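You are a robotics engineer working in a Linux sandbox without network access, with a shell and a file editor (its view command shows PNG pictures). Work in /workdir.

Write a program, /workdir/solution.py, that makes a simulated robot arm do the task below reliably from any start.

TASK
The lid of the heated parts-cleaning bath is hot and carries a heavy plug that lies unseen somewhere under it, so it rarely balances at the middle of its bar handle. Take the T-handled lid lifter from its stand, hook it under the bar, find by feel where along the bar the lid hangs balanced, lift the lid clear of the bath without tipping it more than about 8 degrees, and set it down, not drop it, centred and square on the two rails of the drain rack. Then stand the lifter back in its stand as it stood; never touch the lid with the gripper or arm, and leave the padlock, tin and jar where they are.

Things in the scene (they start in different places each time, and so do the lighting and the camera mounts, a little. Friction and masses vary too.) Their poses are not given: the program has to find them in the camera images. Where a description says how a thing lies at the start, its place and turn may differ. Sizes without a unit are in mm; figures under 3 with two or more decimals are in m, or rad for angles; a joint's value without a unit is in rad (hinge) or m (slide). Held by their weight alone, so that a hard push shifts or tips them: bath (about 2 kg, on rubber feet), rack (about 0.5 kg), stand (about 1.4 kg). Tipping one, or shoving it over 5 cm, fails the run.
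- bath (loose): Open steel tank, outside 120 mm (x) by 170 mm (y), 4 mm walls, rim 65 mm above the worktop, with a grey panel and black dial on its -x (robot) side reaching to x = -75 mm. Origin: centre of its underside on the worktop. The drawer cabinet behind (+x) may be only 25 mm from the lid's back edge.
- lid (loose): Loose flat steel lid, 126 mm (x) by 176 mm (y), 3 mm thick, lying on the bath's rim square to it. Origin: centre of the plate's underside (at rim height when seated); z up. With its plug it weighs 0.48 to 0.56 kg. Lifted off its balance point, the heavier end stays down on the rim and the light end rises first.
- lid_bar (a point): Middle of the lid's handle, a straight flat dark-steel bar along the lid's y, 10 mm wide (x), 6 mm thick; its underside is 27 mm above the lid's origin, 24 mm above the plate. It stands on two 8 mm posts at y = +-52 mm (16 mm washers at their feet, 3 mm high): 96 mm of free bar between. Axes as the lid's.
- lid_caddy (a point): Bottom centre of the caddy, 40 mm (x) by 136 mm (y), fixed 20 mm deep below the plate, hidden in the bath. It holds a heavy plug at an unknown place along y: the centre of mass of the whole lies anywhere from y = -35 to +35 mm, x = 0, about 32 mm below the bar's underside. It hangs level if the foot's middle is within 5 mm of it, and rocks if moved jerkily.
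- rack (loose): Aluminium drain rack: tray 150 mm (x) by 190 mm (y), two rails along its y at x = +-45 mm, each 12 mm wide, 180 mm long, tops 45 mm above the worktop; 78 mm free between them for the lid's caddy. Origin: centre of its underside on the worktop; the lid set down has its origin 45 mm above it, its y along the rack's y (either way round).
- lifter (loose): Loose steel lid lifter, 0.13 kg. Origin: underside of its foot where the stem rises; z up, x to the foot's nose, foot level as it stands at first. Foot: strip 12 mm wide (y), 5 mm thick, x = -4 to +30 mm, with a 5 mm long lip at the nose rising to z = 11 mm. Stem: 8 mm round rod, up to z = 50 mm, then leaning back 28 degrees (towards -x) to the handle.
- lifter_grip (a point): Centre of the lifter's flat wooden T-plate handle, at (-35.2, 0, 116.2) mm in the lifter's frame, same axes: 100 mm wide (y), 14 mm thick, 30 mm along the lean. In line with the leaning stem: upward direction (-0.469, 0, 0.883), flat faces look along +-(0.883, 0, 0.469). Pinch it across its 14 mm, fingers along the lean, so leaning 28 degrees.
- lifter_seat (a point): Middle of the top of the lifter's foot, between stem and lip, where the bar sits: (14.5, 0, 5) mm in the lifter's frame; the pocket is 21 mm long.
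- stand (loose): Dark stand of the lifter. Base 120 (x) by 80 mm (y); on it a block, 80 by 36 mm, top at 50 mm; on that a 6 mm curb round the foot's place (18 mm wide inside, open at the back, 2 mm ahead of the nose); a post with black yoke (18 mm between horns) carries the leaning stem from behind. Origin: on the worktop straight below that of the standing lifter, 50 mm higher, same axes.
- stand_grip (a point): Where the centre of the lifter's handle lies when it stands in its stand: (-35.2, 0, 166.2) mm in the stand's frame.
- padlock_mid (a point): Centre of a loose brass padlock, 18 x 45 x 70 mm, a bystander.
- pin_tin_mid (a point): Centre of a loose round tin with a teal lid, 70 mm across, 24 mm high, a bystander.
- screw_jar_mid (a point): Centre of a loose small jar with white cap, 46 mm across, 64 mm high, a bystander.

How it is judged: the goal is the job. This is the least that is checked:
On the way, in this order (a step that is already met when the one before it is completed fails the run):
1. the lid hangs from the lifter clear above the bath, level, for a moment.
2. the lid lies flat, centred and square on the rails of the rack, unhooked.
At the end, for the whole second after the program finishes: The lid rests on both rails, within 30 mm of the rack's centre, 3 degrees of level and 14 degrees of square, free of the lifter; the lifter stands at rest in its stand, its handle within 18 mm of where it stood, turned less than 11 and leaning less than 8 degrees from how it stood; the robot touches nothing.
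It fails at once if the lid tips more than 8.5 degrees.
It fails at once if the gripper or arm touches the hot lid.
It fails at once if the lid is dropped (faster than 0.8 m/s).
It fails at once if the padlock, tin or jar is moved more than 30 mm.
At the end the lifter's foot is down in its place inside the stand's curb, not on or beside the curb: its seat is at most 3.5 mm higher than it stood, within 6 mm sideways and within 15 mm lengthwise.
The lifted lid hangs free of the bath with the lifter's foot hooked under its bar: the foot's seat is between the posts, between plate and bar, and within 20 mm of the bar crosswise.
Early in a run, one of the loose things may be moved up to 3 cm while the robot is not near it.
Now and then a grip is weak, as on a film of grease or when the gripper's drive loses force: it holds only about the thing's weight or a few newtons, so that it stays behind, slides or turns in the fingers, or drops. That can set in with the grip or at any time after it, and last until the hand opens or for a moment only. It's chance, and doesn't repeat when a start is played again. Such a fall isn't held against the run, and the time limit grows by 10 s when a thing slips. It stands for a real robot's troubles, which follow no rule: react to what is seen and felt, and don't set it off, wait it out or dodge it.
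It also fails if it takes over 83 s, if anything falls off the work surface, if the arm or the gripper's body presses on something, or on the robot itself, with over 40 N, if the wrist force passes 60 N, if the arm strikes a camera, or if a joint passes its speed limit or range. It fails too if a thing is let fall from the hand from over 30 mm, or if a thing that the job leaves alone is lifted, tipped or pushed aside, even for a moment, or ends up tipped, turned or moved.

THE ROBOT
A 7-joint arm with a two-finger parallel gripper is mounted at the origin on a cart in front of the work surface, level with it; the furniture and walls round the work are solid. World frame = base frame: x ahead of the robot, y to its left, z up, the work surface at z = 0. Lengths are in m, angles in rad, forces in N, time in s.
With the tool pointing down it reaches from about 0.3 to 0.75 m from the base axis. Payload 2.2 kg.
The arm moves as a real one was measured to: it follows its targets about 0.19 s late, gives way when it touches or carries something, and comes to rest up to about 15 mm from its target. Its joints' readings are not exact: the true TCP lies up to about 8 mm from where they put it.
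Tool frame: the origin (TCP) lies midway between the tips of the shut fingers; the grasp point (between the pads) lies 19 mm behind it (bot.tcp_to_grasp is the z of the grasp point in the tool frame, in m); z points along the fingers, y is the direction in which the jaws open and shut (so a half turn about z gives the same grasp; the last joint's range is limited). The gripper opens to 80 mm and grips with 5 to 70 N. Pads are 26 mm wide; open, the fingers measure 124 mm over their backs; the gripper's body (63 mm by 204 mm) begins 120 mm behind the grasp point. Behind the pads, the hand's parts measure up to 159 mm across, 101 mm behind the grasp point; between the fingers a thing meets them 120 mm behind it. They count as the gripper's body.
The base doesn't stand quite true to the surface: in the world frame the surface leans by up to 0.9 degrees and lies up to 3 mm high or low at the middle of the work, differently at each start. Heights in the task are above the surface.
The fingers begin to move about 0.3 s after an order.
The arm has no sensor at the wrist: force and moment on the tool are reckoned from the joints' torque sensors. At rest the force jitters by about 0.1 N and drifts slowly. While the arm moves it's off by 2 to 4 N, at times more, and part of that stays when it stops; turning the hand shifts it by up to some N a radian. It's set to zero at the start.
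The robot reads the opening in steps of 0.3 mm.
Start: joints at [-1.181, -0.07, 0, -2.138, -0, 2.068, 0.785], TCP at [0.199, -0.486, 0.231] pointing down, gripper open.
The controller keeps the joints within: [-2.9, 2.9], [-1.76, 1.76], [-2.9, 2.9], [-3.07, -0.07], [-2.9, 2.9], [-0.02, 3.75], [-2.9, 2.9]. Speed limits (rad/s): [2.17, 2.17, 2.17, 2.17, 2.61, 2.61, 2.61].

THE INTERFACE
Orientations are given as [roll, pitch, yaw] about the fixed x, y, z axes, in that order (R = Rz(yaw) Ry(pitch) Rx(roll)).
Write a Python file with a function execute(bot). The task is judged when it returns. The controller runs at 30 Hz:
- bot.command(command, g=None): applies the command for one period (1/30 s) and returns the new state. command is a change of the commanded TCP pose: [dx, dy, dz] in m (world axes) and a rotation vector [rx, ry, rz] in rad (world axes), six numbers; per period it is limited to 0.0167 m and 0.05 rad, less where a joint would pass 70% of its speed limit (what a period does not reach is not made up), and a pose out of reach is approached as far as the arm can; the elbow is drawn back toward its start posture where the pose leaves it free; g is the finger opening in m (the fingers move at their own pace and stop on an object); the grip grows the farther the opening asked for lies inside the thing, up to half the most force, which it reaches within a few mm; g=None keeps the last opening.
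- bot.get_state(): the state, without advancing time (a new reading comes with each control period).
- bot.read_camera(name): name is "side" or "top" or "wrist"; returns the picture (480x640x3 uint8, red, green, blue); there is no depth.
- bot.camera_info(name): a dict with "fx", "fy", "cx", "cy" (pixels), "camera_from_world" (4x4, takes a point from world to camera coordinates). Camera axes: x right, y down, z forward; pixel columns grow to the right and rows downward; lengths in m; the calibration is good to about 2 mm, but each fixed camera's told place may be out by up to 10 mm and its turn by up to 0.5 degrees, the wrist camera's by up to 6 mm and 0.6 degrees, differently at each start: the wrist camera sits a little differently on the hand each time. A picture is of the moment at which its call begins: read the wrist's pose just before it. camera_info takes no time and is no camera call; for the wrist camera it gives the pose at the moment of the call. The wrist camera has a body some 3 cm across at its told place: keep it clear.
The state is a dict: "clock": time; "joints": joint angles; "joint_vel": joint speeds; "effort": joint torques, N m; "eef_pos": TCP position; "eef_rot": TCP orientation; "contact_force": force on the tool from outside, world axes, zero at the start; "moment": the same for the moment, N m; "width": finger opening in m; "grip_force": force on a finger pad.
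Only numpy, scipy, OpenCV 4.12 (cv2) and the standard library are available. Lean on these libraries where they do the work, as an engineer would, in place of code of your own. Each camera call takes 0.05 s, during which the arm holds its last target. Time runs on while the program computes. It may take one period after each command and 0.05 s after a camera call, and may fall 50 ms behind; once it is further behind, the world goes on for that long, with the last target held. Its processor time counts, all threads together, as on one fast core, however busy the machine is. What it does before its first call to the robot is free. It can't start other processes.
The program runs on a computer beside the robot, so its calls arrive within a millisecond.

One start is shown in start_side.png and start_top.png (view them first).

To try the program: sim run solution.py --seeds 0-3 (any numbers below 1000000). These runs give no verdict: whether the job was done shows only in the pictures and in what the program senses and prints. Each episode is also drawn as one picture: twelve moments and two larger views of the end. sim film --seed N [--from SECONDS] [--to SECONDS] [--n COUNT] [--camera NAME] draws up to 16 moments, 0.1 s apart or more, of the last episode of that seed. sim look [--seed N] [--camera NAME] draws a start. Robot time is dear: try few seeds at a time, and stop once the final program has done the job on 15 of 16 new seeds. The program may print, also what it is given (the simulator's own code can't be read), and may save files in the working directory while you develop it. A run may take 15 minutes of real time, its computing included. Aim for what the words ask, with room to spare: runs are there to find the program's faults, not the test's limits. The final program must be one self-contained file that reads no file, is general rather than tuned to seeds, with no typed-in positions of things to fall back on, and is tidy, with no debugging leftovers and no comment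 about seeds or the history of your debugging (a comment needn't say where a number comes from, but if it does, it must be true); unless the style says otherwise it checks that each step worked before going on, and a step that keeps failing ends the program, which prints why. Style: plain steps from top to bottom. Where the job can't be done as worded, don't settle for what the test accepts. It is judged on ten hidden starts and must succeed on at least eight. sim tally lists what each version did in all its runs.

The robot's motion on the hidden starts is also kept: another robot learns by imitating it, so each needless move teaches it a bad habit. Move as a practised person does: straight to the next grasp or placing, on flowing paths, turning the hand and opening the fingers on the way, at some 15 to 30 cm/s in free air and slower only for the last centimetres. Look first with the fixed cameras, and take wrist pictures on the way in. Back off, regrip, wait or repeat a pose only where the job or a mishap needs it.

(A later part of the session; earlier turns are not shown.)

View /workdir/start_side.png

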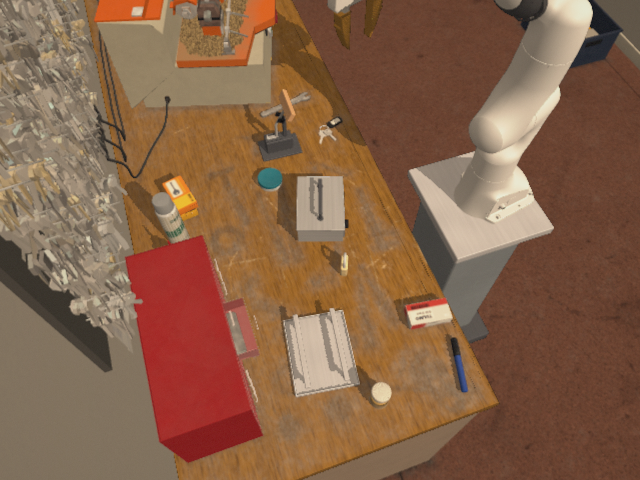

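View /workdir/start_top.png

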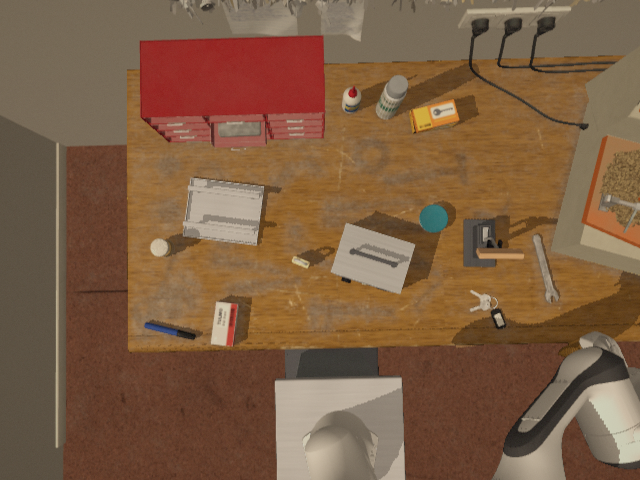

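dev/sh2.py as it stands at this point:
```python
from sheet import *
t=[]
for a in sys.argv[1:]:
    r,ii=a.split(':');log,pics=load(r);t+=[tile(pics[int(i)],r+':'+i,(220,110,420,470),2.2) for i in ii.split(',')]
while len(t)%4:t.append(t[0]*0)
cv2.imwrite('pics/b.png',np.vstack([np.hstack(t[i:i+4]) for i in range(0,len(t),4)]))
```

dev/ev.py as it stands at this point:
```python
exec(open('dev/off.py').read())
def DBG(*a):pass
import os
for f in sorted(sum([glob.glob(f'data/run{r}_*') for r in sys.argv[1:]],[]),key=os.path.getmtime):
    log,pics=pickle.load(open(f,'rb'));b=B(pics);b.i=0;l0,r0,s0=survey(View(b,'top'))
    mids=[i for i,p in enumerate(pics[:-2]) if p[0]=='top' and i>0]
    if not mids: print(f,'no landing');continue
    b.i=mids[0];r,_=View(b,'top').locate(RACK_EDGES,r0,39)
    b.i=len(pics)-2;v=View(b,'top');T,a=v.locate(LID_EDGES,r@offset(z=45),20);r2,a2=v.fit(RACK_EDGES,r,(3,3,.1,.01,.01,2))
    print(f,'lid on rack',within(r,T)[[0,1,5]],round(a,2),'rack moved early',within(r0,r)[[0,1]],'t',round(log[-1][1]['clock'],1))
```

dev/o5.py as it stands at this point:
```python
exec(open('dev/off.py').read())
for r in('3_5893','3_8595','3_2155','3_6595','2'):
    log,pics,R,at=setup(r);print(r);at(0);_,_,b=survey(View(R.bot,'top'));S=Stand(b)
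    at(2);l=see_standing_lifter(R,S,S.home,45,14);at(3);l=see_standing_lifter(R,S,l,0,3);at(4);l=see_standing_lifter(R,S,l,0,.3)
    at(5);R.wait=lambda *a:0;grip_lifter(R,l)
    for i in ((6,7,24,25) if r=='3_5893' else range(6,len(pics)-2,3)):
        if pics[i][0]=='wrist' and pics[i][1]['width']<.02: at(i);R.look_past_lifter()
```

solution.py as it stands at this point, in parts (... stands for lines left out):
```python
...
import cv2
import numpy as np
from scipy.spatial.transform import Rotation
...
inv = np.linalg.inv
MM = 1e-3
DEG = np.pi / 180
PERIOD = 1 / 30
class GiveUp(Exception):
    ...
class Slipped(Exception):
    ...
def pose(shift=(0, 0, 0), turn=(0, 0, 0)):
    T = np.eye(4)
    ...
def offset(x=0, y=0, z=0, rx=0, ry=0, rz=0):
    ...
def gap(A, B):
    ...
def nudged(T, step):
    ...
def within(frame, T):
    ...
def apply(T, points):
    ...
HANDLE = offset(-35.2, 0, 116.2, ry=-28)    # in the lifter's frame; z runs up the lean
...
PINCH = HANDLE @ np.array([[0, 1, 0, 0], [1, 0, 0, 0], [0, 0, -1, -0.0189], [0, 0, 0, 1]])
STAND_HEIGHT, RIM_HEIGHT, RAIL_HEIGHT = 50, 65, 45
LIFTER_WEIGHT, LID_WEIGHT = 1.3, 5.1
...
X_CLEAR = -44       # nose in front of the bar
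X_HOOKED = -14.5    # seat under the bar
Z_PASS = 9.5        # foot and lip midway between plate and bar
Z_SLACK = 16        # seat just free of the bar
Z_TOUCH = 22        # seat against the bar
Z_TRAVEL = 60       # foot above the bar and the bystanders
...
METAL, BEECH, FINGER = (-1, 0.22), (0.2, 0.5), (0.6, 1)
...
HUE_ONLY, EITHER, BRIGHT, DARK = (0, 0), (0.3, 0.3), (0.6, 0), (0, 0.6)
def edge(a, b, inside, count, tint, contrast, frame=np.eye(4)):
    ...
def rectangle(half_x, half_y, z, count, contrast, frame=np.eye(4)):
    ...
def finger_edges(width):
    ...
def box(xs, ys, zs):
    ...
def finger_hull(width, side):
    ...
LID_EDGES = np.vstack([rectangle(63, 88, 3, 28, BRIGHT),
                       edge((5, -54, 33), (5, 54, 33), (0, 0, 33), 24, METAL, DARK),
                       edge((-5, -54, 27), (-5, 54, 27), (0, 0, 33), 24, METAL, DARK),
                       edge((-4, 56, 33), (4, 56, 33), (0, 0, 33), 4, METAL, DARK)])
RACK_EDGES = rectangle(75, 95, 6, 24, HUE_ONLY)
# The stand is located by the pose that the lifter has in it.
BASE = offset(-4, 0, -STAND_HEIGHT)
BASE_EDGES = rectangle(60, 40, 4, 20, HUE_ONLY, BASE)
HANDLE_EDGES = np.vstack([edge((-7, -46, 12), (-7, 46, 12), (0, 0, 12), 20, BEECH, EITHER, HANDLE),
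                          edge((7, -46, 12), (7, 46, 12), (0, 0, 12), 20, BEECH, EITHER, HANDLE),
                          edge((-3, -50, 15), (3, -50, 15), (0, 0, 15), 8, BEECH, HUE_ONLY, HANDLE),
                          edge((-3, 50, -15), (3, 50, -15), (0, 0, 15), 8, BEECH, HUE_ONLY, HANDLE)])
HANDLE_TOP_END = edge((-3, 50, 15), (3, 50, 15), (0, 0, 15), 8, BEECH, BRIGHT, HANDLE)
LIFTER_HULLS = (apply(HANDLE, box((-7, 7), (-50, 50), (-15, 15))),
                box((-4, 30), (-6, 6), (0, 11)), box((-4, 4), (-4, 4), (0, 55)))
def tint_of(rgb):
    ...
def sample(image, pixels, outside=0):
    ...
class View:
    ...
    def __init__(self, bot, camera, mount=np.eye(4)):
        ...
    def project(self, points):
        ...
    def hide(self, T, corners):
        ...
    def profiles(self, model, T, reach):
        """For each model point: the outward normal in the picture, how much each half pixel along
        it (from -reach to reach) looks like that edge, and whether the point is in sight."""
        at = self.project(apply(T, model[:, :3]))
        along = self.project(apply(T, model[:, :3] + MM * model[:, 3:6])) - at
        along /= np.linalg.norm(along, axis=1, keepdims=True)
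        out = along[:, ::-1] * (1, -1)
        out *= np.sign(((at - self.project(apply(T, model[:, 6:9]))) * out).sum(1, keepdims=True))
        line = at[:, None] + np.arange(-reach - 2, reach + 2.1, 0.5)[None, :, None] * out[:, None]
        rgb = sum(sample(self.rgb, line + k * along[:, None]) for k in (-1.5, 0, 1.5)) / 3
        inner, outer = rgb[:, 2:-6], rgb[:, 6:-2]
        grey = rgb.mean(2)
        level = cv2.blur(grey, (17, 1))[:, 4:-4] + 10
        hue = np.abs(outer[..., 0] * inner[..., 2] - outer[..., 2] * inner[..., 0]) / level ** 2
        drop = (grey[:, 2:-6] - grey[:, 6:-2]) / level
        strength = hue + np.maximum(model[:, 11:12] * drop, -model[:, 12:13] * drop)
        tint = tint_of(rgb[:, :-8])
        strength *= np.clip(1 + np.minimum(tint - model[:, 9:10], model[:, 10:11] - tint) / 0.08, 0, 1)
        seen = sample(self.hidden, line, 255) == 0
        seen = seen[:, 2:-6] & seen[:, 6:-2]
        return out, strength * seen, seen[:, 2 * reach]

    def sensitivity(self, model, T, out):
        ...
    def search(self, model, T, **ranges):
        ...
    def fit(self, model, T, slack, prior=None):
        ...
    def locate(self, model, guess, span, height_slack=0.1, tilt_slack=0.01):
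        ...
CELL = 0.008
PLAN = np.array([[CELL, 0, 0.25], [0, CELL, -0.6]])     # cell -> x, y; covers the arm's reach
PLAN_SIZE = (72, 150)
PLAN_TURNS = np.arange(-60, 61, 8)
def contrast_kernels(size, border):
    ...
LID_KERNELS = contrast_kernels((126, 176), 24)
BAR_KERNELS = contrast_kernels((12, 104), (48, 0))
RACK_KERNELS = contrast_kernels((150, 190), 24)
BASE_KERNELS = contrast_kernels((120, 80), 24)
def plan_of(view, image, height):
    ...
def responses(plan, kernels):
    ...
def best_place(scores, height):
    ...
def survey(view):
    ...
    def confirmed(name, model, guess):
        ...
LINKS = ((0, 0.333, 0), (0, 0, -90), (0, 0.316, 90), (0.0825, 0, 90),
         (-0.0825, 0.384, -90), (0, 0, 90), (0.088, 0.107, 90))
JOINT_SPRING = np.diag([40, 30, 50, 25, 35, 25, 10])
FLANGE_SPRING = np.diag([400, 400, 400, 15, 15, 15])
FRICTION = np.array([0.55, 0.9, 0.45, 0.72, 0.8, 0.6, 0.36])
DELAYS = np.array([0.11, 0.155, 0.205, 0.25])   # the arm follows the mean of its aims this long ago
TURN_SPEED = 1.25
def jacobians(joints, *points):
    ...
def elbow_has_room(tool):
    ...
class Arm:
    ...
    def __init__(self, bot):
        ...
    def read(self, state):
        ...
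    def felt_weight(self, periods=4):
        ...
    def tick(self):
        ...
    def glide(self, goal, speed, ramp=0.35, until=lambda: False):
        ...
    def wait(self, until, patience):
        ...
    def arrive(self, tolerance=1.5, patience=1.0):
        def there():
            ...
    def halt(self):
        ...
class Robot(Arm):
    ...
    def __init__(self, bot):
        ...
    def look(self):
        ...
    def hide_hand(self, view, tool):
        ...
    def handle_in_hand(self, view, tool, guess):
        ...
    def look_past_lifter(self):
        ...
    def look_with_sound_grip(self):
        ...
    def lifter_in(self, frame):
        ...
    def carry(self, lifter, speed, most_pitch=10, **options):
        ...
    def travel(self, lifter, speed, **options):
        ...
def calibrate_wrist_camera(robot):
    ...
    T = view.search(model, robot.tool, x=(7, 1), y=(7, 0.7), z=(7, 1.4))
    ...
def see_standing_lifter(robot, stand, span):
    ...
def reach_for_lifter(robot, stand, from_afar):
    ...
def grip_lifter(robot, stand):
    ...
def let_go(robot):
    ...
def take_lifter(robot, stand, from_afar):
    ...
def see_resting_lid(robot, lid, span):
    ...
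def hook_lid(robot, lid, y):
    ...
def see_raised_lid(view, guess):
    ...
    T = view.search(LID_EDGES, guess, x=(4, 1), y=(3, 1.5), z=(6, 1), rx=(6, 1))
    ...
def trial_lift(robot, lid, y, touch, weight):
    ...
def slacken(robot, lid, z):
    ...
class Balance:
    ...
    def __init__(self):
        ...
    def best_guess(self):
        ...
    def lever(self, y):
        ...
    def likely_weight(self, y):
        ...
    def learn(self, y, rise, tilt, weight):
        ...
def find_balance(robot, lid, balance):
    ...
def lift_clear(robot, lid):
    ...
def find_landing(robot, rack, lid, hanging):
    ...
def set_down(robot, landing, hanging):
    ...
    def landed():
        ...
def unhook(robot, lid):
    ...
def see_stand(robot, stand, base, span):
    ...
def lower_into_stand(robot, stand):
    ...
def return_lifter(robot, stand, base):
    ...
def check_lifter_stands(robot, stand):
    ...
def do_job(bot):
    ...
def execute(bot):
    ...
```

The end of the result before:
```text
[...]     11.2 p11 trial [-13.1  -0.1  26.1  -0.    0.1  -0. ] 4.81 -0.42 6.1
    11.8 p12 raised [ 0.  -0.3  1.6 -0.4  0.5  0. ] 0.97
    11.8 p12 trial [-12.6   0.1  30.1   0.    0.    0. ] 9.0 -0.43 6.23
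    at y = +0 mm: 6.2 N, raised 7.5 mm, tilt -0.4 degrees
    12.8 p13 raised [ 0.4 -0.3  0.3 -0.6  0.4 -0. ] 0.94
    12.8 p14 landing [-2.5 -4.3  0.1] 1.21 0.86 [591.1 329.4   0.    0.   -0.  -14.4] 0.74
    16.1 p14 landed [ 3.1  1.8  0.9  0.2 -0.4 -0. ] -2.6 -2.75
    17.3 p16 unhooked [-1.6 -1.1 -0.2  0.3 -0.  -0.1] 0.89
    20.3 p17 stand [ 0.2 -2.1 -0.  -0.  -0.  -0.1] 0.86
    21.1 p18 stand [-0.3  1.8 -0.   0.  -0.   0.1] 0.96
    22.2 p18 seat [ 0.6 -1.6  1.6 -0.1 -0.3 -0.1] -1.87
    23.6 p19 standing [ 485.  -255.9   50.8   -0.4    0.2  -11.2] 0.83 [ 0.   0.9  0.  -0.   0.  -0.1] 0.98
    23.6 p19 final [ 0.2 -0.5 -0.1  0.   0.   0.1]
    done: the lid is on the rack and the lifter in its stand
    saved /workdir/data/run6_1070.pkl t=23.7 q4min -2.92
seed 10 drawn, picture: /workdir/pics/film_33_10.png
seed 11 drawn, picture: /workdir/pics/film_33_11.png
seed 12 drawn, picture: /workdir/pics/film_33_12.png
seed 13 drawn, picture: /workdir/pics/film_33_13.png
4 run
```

```bash
cd /workdir && export OPENBLAS_NUM_THREADS=1; python3 dev/sh2.py 6_4759:2,3,4,5,7,10,20,21; python3 dev/ev.py 6
```

View /workdir/pics/b.png

View /workdir/pics/film_33_12.png

```text
data/run6_1070.pkl lid on rack [ 3.5 -0.5 -0.2] 0.66 rack moved early [  0.7 -28. ] t 23.5
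data/run6_2909.pkl lid on rack [ 6.6 -2.6  0.3] 0.76 rack moved early [-14.7   6.5] t 26.1
data/run6_8108.pkl lid on rack [2.3 4.2 0.4] 0.64 rack moved early [  3.2 -20.7] t 28.7
data/run6_4759.pkl lid on rack [ 0.1  1.4 -1.3] 0.81 rack moved early [-13.1  23.6] t 25.5
```

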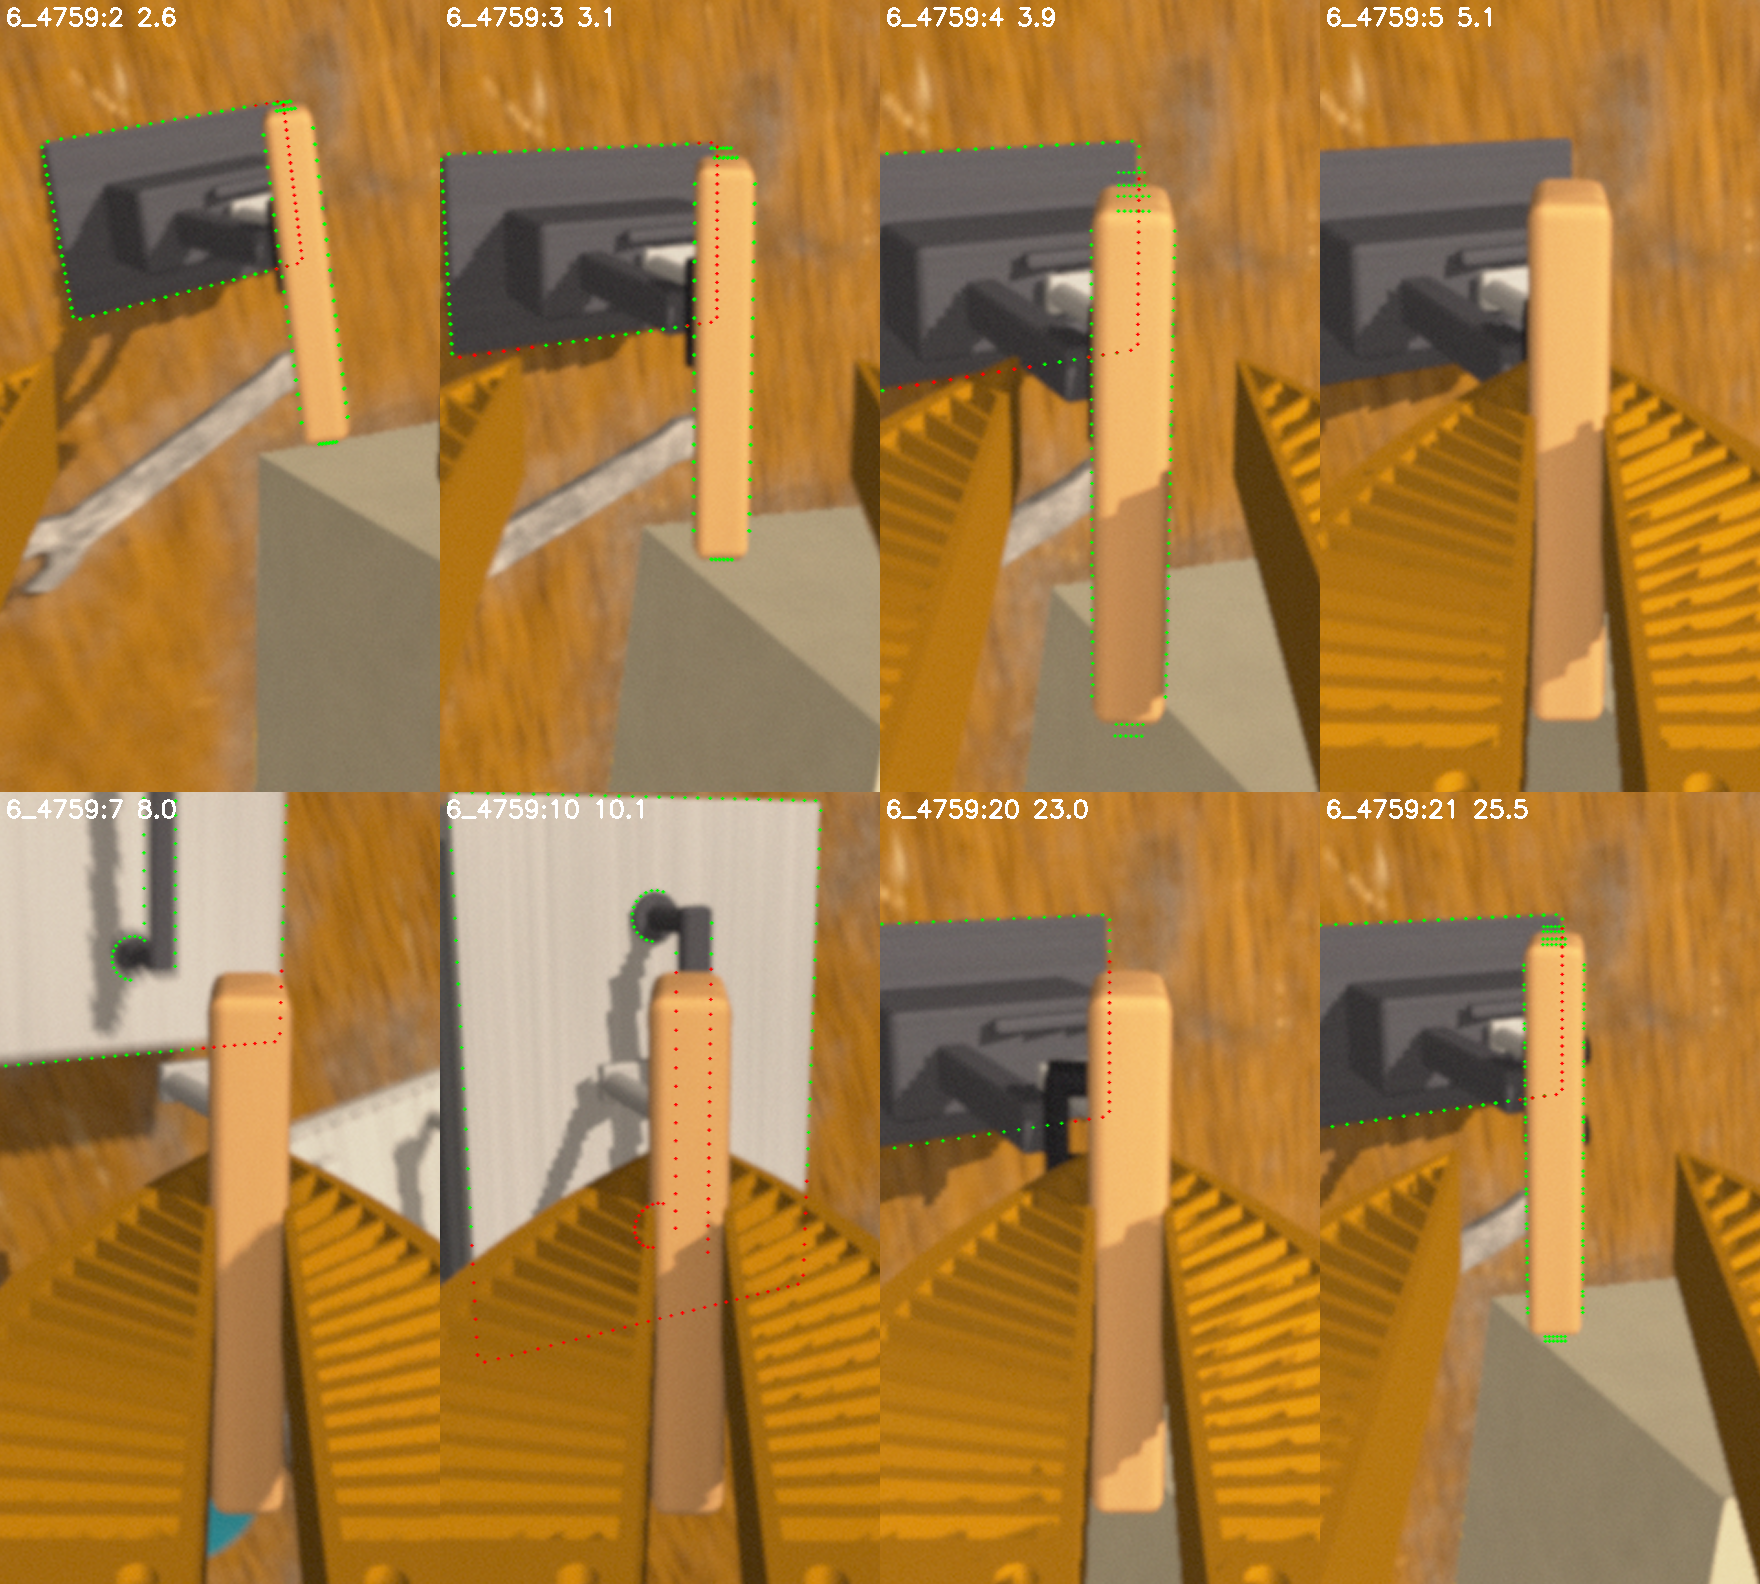

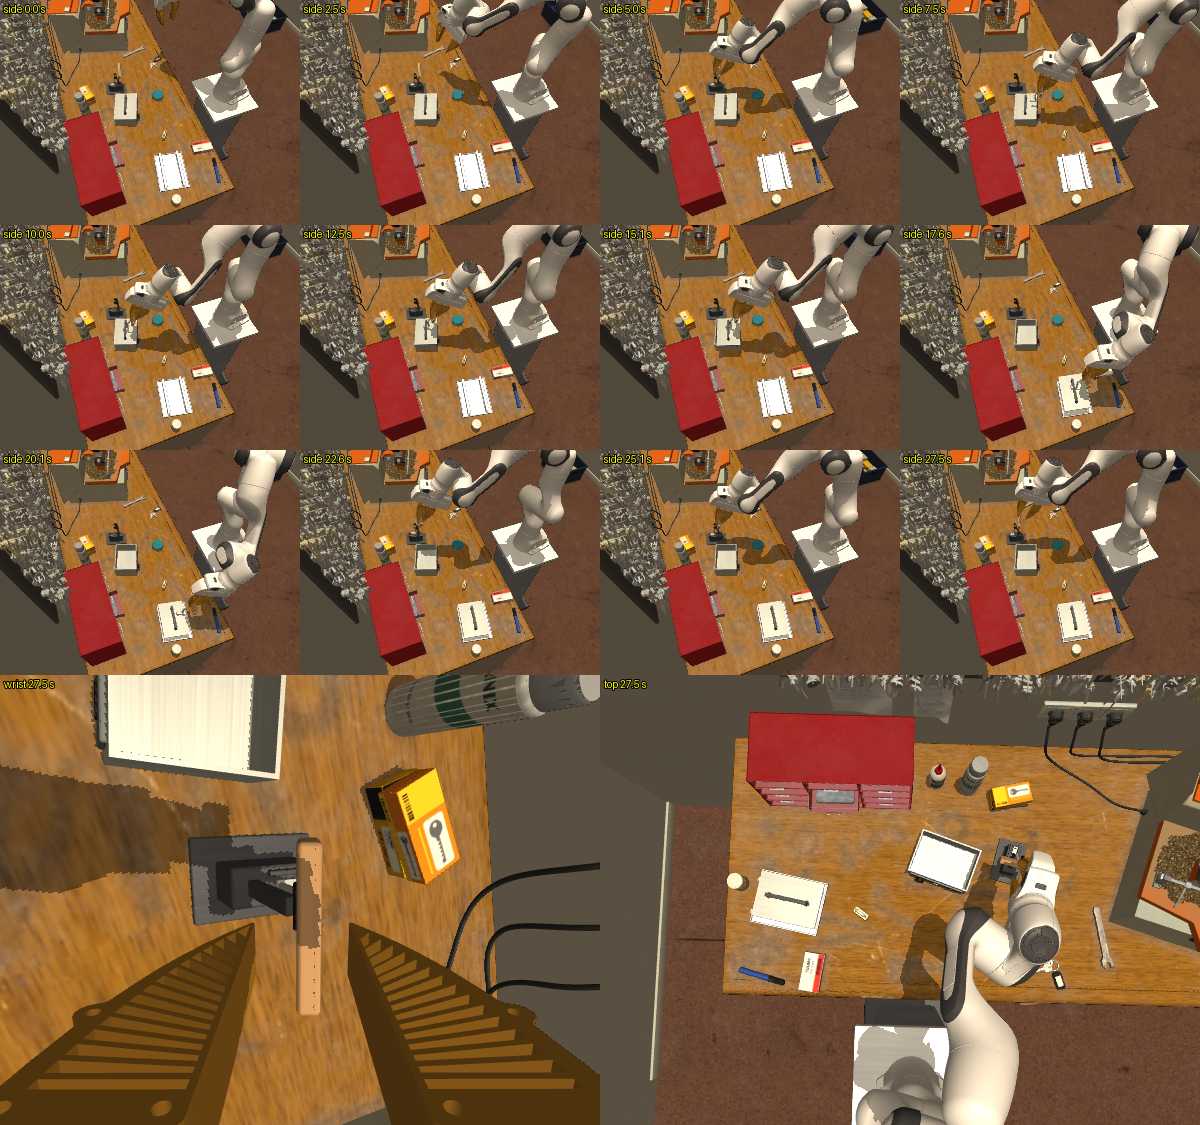

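```bash
cd /workdir && export OPENBLAS_NUM_THREADS=1; cat > dev/o10.py <<'E'
exec(open('dev/off.py').read())
def DBG(*a):pass
runs='6_4759 5_4759 6_8108 6_2909 6_1070 5_1911 5_5475 5_5109 4_5893 4_6595 4_8502 4_9979 3_8595 3_2155 2_8520'.split()
def model(ends,n):
    return np.vstack([edge((x, -46, 12), (x, 46, 12), (0, 0, 12), 20, BEECH, ANY, HANDLE) for x in (-7, 7)]+ [edge((-3, y, z), (3, y, z), (0, 0, 15), n, BEECH, c, HANDLE) for y, z, c in ends])
V={'now':model(((-50,15,ANY),(50,-15,ANY),(50,15,CREASE)),6),
 'nocrease':model(((-50,15,ANY),(50,-15,ANY)),12),
 'hue':model(((-50,15,HUE),(50,-15,HUE)),12),
 'hue49':model(((-49.3,15,HUE),(49.3,-15,HUE)),12)}
for r in runs:
    log,pics,R,at=setup(r);at(0);_,_,b=survey(View(R.bot,'top'));R.wait=lambda *a:0;print(r)
    for k,m in V.items():
        HANDLE_EDGES=m;S=Stand(b)
        at(2);l1=see_standing_lifter(R,S,S.home,45,14);at(3);l2=see_standing_lifter(R,S,l1,0,3);at(4);l=see_standing_lifter(R,S,l2,0,.3)
        v,_=R.look();out,st,_=v.profiles(m[40:],l,6);n=6 if k=='now' else 12
        res=[(st[j:j+n].mean(0).argmax()/2-6) for j in range(0,len(st),n)]
        print('  %-9s'%k,within(np.eye(4),l)[1:5],np.array([l1[2,3],l2[2,3]])*1e3,within(l,S.base)[:2],res)
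E
python3 dev/o10.py
```

```text
6_4759
  now       [-415.5   53.8   -2.1   -0.7] [53.2 54. ] [0.2 2.6] [np.float64(-5.0), np.float64(0.0), np.float64(0.5)]
  nocrease  [-414.6   50.5   -1.3   -0.3] [50.  49.9] [0.3 0.6] [np.float64(0.0), np.float64(0.0)]
  hue       [-414.6   51.3   -1.5   -0.4] [53.8 51. ] [0.2 0.9] [np.float64(-0.5), np.float64(-1.0)]
  hue49     [-413.8   52.4   -1.5   -0.5] [52.4 52.1] [0.3 0.3] [np.float64(0.0), np.float64(0.0)]
5_4759
  now       [-414.5   51.3   -1.5   -0.4] [52.1 51. ] [0.2 0.6] [np.float64(-0.5), np.float64(-1.0), np.float64(0.5)]
  nocrease  [-414.8   50.5   -1.3   -0.3] [50.1 50.2] [0.3 0.6] [np.float64(0.0), np.float64(0.0)]
  hue       [-414.8   50.8   -1.4   -0.4] [53.8 50.7] [0.1 0.9] [np.float64(-0.5), np.float64(-0.5)]
  hue49     [-414.    52.4   -1.5   -0.5] [52.4 52.3] [0.3 0.4] [np.float64(0.0), np.float64(0.0)]
6_8108
  now       [-331.3   50.8   -0.6    0.4] [50.9 51.1] [0.2 0.3] [np.float64(0.0), np.float64(0.0), np.float64(1.0)]
  nocrease  [-331.4   50.6   -0.5    0.4] [53.6 50.9] [0.2 0.3] [np.float64(0.0), np.float64(0.0)]
  hue       [-331.4   50.4   -0.5    0.4] [53.6 50.8] [0.2 0.3] [np.float64(-0.5), np.float64(0.0)]
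  hue49     [-330.7   52.3   -0.7    0.2] [54.2 53.1] [0.1 0. ] [np.float64(-0.5), np.float64(0.0)]
6_2909
  now       [-262.1   57.6   -1.1   -0.9] [56.8 57.5] [0.3 0.1] [np.float64(0.0), np.float64(-0.5), np.float64(0.5)]
  nocrease  [-262.1   57.3   -1.    -0.8] [53. 57.] [ 0.4 -0. ] [np.float64(0.0), np.float64(0.0)]
  hue       [-262.2   57.4   -1.    -0.9] [56.4 57.2] [ 0.3 -0. ] [np.float64(0.0), np.float64(0.0)]
  hue49     [-261.7   59.3   -1.3   -1.1] [56.7 59.7] [ 0.2 -0. ] [np.float64(0.0), np.float64(0.0)]
6_1070
  now       [-254.2   50.7   -0.4    0.2] [50.  50.7] [0.2 0.5] [np.float64(0.0), np.float64(-0.5), np.float64(0.5)]
  nocrease  [-254.1   50.5   -0.3    0.3] [49.2 50.1] [0.4 0.2] [np.float64(0.0), np.float64(0.0)]
  hue       [-254.1   50.5   -0.3    0.3] [49.3 50.1] [0.4 0.3] [np.float64(0.0), np.float64(0.0)]
  hue49     [-253.5   52.3   -0.6    0. ] [52.3 52.6] [0.3 0.1] [np.float64(0.0), np.float64(0.0)]
5_1911
  now       [-400.5   47.1   -0.5   -0.4] [44.7 47.1] [0.2 0.2] [np.float64(0.0), np.float64(-1.0), np.float64(0.5)]
  nocrease  [-400.6   46.7   -0.4   -0.4] [43.4 46.6] [0.3 0.1] [np.float64(0.0), np.float64(0.0)]
  hue       [-400.6   46.7   -0.4   -0.4] [43.1 46.6] [0.3 0.1] [np.float64(0.0), np.float64(0.0)]
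  hue49     [-400.1   48.6   -0.6   -0.6] [46.  49.1] [0.2 0. ] [np.float64(0.0), np.float64(0.0)]
5_5475
  now       [-289.9   51.6   -1.2    0. ] [48.7 52.1] [0.2 0.6] [np.float64(6.0), np.float64(-1.0), np.float64(0.5)]
  nocrease  [-289.3   46.5   -0.2    0.5] [48.  46.6] [ 0.4 -1.7] [np.float64(5.5), np.float64(0.0)]
  hue       [-290.4   52.6   -1.4   -0. ] [47.4 53. ] [0.2 1.3] [np.float64(4.5), np.float64(0.0)]
  hue49     [-289.2   52.7   -1.2   -0.1] [50.5 53.1] [ 0.2 -0. ] [np.float64(6.0), np.float64(0.0)]
5_5109
  now       [-377.9   52.9   -1.3    0.4] [52.3 52.3] [0.3 0.5] [np.float64(0.5), np.float64(0.0), np.float64(0.5)]
  nocrease  [-377.7   52.9   -1.2    0.4] [49.7 51.8] [0.5 0.2] [np.float64(0.0), np.float64(0.0)]
  hue       [-377.6   53.1   -1.2    0.3] [54.1 52.5] [0.3 0.2] [np.float64(0.0), np.float64(0.0)]
  hue49     [-377.    54.7   -1.4    0.2] [53.3 53.8] [0.5 0.1] [np.float64(0.0), np.float64(0.0)]
4_5893
  now       [-367.8   46.3   -0.6   -0.2] [46.3 46.3] [0.1 0.6] [np.float64(6.0), np.float64(0.0), np.float64(1.5)]
  nocrease  [-372.    45.5   -0.4   -0.1] [45.4 45.4] [-0.   4.6] [np.float64(-0.5), np.float64(-0.5)]
  hue       [-367.6   45.4   -0.4   -0.1] [45.9 45.3] [0.1 0.2] [np.float64(2.5), np.float64(0.0)]
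  hue49     [-367.1   47.7   -0.6   -0.4] [49. 48.] [0.1 0.1] [np.float64(6.0), np.float64(0.0)]
4_6595
  now       [-140.7   54.    -1.2    0.2] [50.5 53.6] [0.4 0. ] [np.float64(0.5), np.float64(0.0), np.float64(0.5)]
  nocrease  [-142.4   49.6   -0.1    0.8] [48.6 47.7] [0.7 0.4] [np.float64(0.0), np.float64(6.0)]
  hue       [-140.6   54.    -1.1    0.2] [49.3 53.2] [ 0.6 -0.2] [np.float64(0.0), np.float64(0.0)]
  hue49     [-142.5   51.1   -0.3    0.5] [50.7 50.5] [0.3 0.9] [np.float64(-0.5), np.float64(-0.5)]
4_8502
  now       [-218.6   48.     0.    -0.2] [45.6 47.6] [0.3 0.2] [np.float64(0.5), np.float64(0.0), np.float64(1.0)]
  nocrease  [-218.4   48.     0.1   -0.2] [45.9 47.2] [ 0.5 -0. ] [np.float64(0.0), np.float64(0.0)]
  hue       [-218.4   48.     0.1   -0.2] [45.4 47.1] [ 0.5 -0. ] [np.float64(0.0), np.float64(0.0)]
  hue49     [-218.    50.    -0.2   -0.4] [48.4 49.8] [ 0.3 -0.1] [np.float64(0.0), np.float64(0.0)]
4_9979
  now       [-330.9   52.1   -1.1    0.6] [52.1 51.9] [0.3 0.5] [np.float64(0.0), np.float64(-0.5), np.float64(0.0)]
  nocrease  [-331.1   51.8   -1.1    0.7] [52.2 51.9] [0.3 0.7] [np.float64(0.0), np.float64(0.0)]
  hue       [-331.2   51.6   -1.1    0.7] [53.  51.3] [0.4 0.8] [np.float64(0.0), np.float64(0.0)]
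  hue49     [-330.4   53.5   -1.3    0.5] [56.  53.9] [0.3 0.4] [np.float64(0.0), np.float64(0.0)]
3_8595
  now       [-387.3   51.8   -1.     0.6] [51.5 51.4] [0.7 0.1] [np.float64(0.5), np.float64(0.0), np.float64(0.5)]
  nocrease  [-387.1   51.8   -0.9    0.7] [51.5 51.1] [ 0.8 -0. ] [np.float64(0.0), np.float64(0.0)]
  hue       [-387.1   51.9   -1.     0.7] [51.7 50.8] [0.9 0. ] [np.float64(0.0), np.float64(0.0)]
  hue49     [-386.6   53.8   -1.2    0.5] [54.5 53.1] [ 0.7 -0.1] [np.float64(0.0), np.float64(0.0)]
3_2155
  now       [-341.9   50.2   -0.4   -0.9] [49.5 49.7] [0.4 0.3] [np.float64(0.0), np.float64(0.0), np.float64(0.5)]
  nocrease  [-344.9   45.6    0.3   -0.5] [47.5 45.3] [0.1 2. ] [np.float64(-0.5), np.float64(0.0)]
  hue       [-343.6   46.9    0.3   -0.6] [45.5 45.6] [0.6 1.1] [np.float64(-0.5), np.float64(6.0)]
  hue49     [-343.5   47.8    0.3   -0.7] [48.5 47.1] [0.4 1. ] [np.float64(-0.5), np.float64(-1.5)]
2_8520
  now       [-311.8   51.3   -0.6    0. ] [50.6 50.8] [0.4 0.1] [np.float64(0.0), np.float64(0.0), np.float64(0.0)]
  nocrease  [-311.7   51.3   -0.6    0. ] [50.6 50.7] [0.4 0.1] [np.float64(0.0), np.float64(0.5)]
  hue       [-311.8   51.3   -0.6    0. ] [50.8 50.7] [0.4 0.1] [np.float64(0.0), np.float64(0.5)]
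  hue49     [-311.2   53.2   -0.8   -0.2] [53.8 53.2] [ 0.3 -0. ] [np.float64(0.0), np.float64(0.0)]
```

```bash
cd /workdir && export OPENBLAS_NUM_THREADS=1; python3 - <<'E'
s=open('dev/o10.py').read()
s=s.replace("(0, 0, 15), n, BEECH, c,","(0, 60, 15) if c==DARK else (0,0,15), n, BEECH, c,")
i=s.index("V={");j=s.index("for r in runs")
s=s[:i]+"V={'d6':model(((-50,15,ANY),(50,-15,ANY),(50,15,DARK)),6),'d10':model(((-50,15,ANY),(50,-15,ANY),(50,15,DARK)),10),'h10':model(((-50,15,HUE),(50,-15,HUE),(50,15,DARK)),10)}\n"+s[j:]
s=s.replace("n=6 if k=='now' else 12","n=int(k[1:])").replace("res=[","res=np.array([").replace("len(st),n)]","len(st),n)])")
open('dev/o10.py','w').write(s)
E
python3 dev/o10.py
```

```text
6_4759
  d6        [-415.6   53.9   -2.1   -0.7] [53.7 54.1] [0.2 2.7] [-5.5  0.   0. ]
  d10       [-415.6   53.9   -2.1   -0.7] [52.1 54.2] [0.2 2.7] [-5.5  0.  -0.5]
  h10       [-415.6   54.    -2.1   -0.7] [53.9 54.1] [0.2 2.8] [-5.5  0.   0. ]
5_4759
  d6        [-414.6   51.1   -1.4   -0.4] [54.  50.8] [0.2 0.7] [-0.5 -0.5  0. ]
  d10       [-415.9   54.3   -2.2   -0.8] [53.9 54.9] [0.1 3. ] [-6.  0.  0.]
  h10       [-415.9   54.2   -2.2   -0.7] [54.  54.5] [0.1 3. ] [-6.  0.  0.]
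6_8108
  d6        [-331.3   50.8   -0.6    0.4] [51.1 51.1] [0.2 0.3] [ 0.  -0.5 -0.5]
  d10       [-331.3   50.6   -0.5    0.4] [51.  50.9] [0.2 0.3] [ 0.   0.  -0.5]
  h10       [-331.4   50.4   -0.5    0.4] [50.9 50.9] [0.2 0.3] [-0.5  0.  -0.5]
6_2909
  d6        [-262.2   57.6   -1.1   -0.9] [56.8 57.6] [0.3 0.1] [ 0.  -0.5 -0.5]
  d10       [-262.2   57.7   -1.1   -0.9] [56.9 57.7] [0.2 0.1] [ 0.  -0.5  0. ]
  h10       [-262.2   57.7   -1.1   -0.9] [56.8 57.8] [0.2 0.2] [ 0.  -0.5  0. ]
6_1070
  d6        [-254.2   50.6   -0.4    0.2] [49.9 50.5] [0.3 0.4] [ 0.   0.  -0.5]
  d10       [-254.2   50.5   -0.4    0.2] [49.9 50.4] [0.3 0.4] [ 0.   0.  -0.5]
  h10       [-254.2   50.6   -0.4    0.2] [49.9 50.5] [0.3 0.4] [ 0.  0. -1.]
5_1911
  d6        [-400.5   47.1   -0.5   -0.4] [44.7 47.1] [0.3 0.1] [ 0.  -1.  -0.5]
  d10       [-400.5   47.2   -0.5   -0.4] [44.4 47.1] [0.3 0.1] [ 0.  -1.  -0.5]
  h10       [-400.4   47.3   -0.5   -0.4] [44.1 47.1] [0.3 0.1] [ 0.  -1.  -0.5]
5_5475
  d6        [-290.1   51.6   -1.2    0. ] [51.1 52. ] [0.1 0.7] [ 6.  -0.5 -0.5]
  d10       [-290.1   51.5   -1.2    0. ] [51.2 52. ] [0.1 0.7] [ 6.  -0.5  0. ]
  h10       [-290.1   51.6   -1.2    0. ] [50.9 52. ] [0.1 0.7] [ 6.  -0.5 -0.5]
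5_5109
  d6        [-377.9   52.8   -1.3    0.4] [52.4 52.3] [0.4 0.5] [ 0.5  0.  -0.5]
  d10       [-377.7   53.1   -1.3    0.4] [52.4 52.2] [0.4 0.4] [ 0.  -0.5 -0.5]
  h10       [-377.7   53.3   -1.2    0.3] [52.7 52.7] [0.3 0.3] [ 0.  -0.5 -0.5]
4_5893
  d6        [-367.5   45.7   -0.5   -0.1] [45.9 45.7] [0.1 0.2] [ 2.5 -0.5 -0.5]
  d10       [-367.5   45.7   -0.5   -0.1] [45.8 45.7] [0.1 0.2] [ 2.5 -0.5 -0.5]
  h10       [-367.6   45.6   -0.5   -0.1] [46.3 45.6] [0.  0.2] [ 3.  -0.5 -0.5]
4_6595
  d6        [-140.7   54.2   -1.2    0.2] [52.8 53.8] [0.4 0. ] [ 0.   0.  -0.5]
  d10       [-140.7   54.2   -1.2    0.2] [52.2 53.7] [0.4 0. ] [ 0.   0.  -0.5]
  h10       [-140.7   54.3   -1.2    0.2] [51.3 53.8] [0.4 0. ] [ 0.   0.  -0.5]
4_8502
  d6        [-218.6   47.9    0.    -0.2] [44.8 47.5] [0.3 0.2] [ 0.5  0.  -1. ]
  d10       [-218.5   48.2    0.    -0.2] [44.7 47.7] [0.4 0.1] [ 0.   0.  -0.5]
  h10       [-218.5   48.2    0.    -0.2] [44.8 47.7] [0.4 0.1] [ 0.  -0.5 -0.5]
4_9979
  d6        [-330.9   52.1   -1.1    0.6] [51.8 51.9] [0.3 0.5] [ 0.  -0.5  0. ]
  d10       [-330.9   52.1   -1.1    0.7] [51.8 51.9] [0.3 0.6] [ 0.  -0.5  0. ]
  h10       [-331.1   51.6   -1.1    0.7] [52.  51.4] [0.3 0.7] [ 0.5 -0.5 -0.5]
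3_8595
  d6        [-387.3   51.9   -1.     0.6] [51.5 51.6] [0.7 0.2] [ 0.   0.  -0.5]
  d10       [-387.1   52.    -1.     0.6] [51.3 51.5] [0.7 0.1] [0. 0. 0.]
  h10       [-387.1   52.    -1.     0.7] [51.4 51.2] [0.8 0.1] [0. 0. 0.]
3_2155
  d6        [-341.9   50.2   -0.4   -0.9] [49.4 49.7] [0.4 0.2] [ 0.   0.  -0.5]
  d10       [-341.9   50.4   -0.4   -0.9] [49.5 49.8] [0.5 0.3] [ 0.   0.  -0.5]
  h10       [-341.9   50.4   -0.4   -0.9] [49.9 49.7] [0.5 0.2] [ 0.   0.  -0.5]
2_8520
  d6        [-311.8   51.3   -0.6    0. ] [50.6 50.8] [0.4 0.1] [ 0.   0.  -0.5]
  d10       [-311.7   51.4   -0.6    0. ] [50.6 50.8] [0.4 0.1] [ 0.   0.  -0.5]
  h10       [-311.7   51.4   -0.6    0. ] [50.9 50.8] [0.4 0.1] [ 0.   0.  -0.5]
```

```bash
cd /workdir && export OPENBLAS_NUM_THREADS=1; python3 - <<'E'
exec(open('dev/ed.py').read())
rep('''CREASE = (-0.9, 0.8, 0)     # the same stuff on both sides
''','')
rep("strength = strength.clip(0) * np.clip(","strength *= np.clip(")
between("HANDLE_EDGES =","FAR_END",'''# The handle's long sides, the outline of its ends, and the crease above the shaded near end.
HANDLE_EDGES = np.vstack([edge((x, -46, 12), (x, 46, 12), (0, 0, 12), 20, BEECH, ANY, HANDLE) for x in (-7, 7)]
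                         + [edge((-3, y, z), (3, y, z), (0, 0, 15), 10, BEECH, ANY, HANDLE)
                            for y, z in ((-50, 15), (50, -15))]
                         + [edge((-3, 50, 15), (3, 50, 15), (0, 60, 15), 6, BEECH, DARK, HANDLE)])
''')
rep('''            both = view.search(model, both, x=(6, 1), y=(6, 1.5), z=(slack, 2))
''','''            both = view.search(model, both, x=(6, 1), y=(6, 1.5), z=(slack, 2))
        both = view.search(model, both, x=(3, 1), y=(3, 1), z=(min(slack, 6), 1), rx=(min(slack, 6) / 4, 0.5))
''')
rep("slack=3 if first","slack=5 if first")
save()
s=open('dev/o10.py').read()
i=s.index("V={");j=s.index("for r in runs")
s=s[:i]+"V={'a10':HANDLE_EDGES,'b10':HANDLE_EDGES}\n"+s[j:]
s=s.replace("l1,0,3)","l1,0,5)").replace("l2,0,.3)","l2,0,.3 if k[0]=='a' else 4)")
open('dev/o10.py','w').write(s)
E
time python3 dev/o10.py
```

```text
6_4759
  a10       [-414.6   50.6   -1.3   -0.3] [53.9 50.2] [0.2 0.7] [ 0.  0. -1.]
  b10       [-414.    50.8   -1.    -0.4] [53.9 50.2] [-0.  -0.1] [ 0.   0.  -1.5]
5_4759
  a10       [-414.7   50.7   -1.4   -0.4] [54.1 50.6] [0.2 0.7] [ 0.  -0.5 -0.5]
  b10       [-414.2   50.7   -1.1   -0.4] [54.1 50.6] [-0. -0.] [ 0.  0. -1.]
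6_8108
  a10       [-331.3   50.6   -0.5    0.4] [51.2 50.9] [0.2 0.3] [ 0.   0.  -0.5]
  b10       [-331.2   50.7   -0.4    0.3] [51.2 50.9] [ 0. -0.] [ 0.   0.  -0.5]
6_2909
  a10       [-262.2   57.6   -1.1   -0.9] [56.9 57.5] [0.2 0.1] [ 0.  -0.5 -0.5]
  b10       [-262.1   57.7   -1.1   -1. ] [56.9 57.5] [-0.  0.] [ 0.  -0.5 -0.5]
6_1070
  a10       [-254.2   50.5   -0.4    0.2] [49.9 50.3] [0.3 0.4] [ 0.  0. -1.]
  b10       [-253.9   50.7   -0.3    0.1] [49.9 50.3] [ 0. -0.] [ 0.  0. -1.]
5_1911
  a10       [-400.7   46.9   -0.4   -0.4] [44.1 46.9] [0.2 0.3] [ 0.  -0.5 -1.5]
  b10       [-400.5   46.9   -0.4   -0.5] [44.1 46.9] [-0.   0.1] [ 0.  -0.5 -1.5]
5_5475
  a10       [-290.2   51.5   -1.2    0. ] [48.2 52. ] [0.1 0.8] [ 6.  -0.5 -0.5]
  b10       [-289.8   51.1   -1.     0. ] [48.2 52. ] [-0.   0.1] [ 6.  -0.5 -1. ]
5_5109
  a10       [-377.7   53.    -1.2    0.4] [53.1 52.1] [0.4 0.3] [ 0.   0.  -0.5]
  b10       [-377.5   53.4   -1.2    0.2] [53.1 52.1] [-0.  0.] [ 0.  -0.5 -0.5]
4_5893
  a10       [-367.6   45.6   -0.4   -0.1] [45.7 45.5] [0.1 0.2] [ 2.  0. -1.]
  b10       [-367.2   46.9   -0.4   -0.3] [45.7 45.5] [-0. -0.] [ 6.  0. -1.]
4_6595
  a10       [-140.7   54.2   -1.2    0.2] [53.2 53.6] [0.4 0. ] [ 0.   0.  -0.5]
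  b10       [-140.6   54.5   -1.2    0. ] [53.2 53.6] [ 0. -0.] [ 0.   0.  -0.5]
4_8502
  a10       [-218.5   48.2    0.    -0.2] [45.6 47.7] [0.3 0.1] [ 0.  0. -1.]
  b10       [-218.5   48.4    0.    -0.4] [45.6 47.7] [-0.  0.] [ 0.   0.  -0.5]
4_9979
  a10       [-331.    52.    -1.1    0.7] [51.9 51.8] [0.3 0.6] [ 0.  -0.5 -0.5]
  b10       [-330.6   52.2   -0.9    0.5] [51.9 51.8] [-0.   0.1] [ 0.  -0.5 -0.5]
3_8595
  a10       [-387.2   52.    -1.     0.6] [51.4 51.5] [0.7 0.1] [ 0.   0.  -0.5]
  b10       [-387.2   52.3   -1.     0.4] [51.4 51.5] [ 0. -0.] [ 0.   0.  -0.5]
3_2155
  a10       [-341.8   50.4   -0.4   -0.9] [48.2 49.8] [0.5 0.2] [ 0.   0.  -0.5]
  b10       [-341.7   50.7   -0.3   -1.1] [48.2 49.8] [ 0. -0.] [ 0.  -0.5 -0.5]
2_8520
  a10       [-311.7   51.4   -0.6    0. ] [50.6 50.8] [0.4 0.1] [ 0.   0.  -0.5]
  b10       [-311.5   51.7   -0.6   -0.1] [50.6 50.8] [ 0.  -0.1] [ 0.   0.  -0.5]

real	0m8.919s
user	0m8.335s
sys	0m0.331s
```

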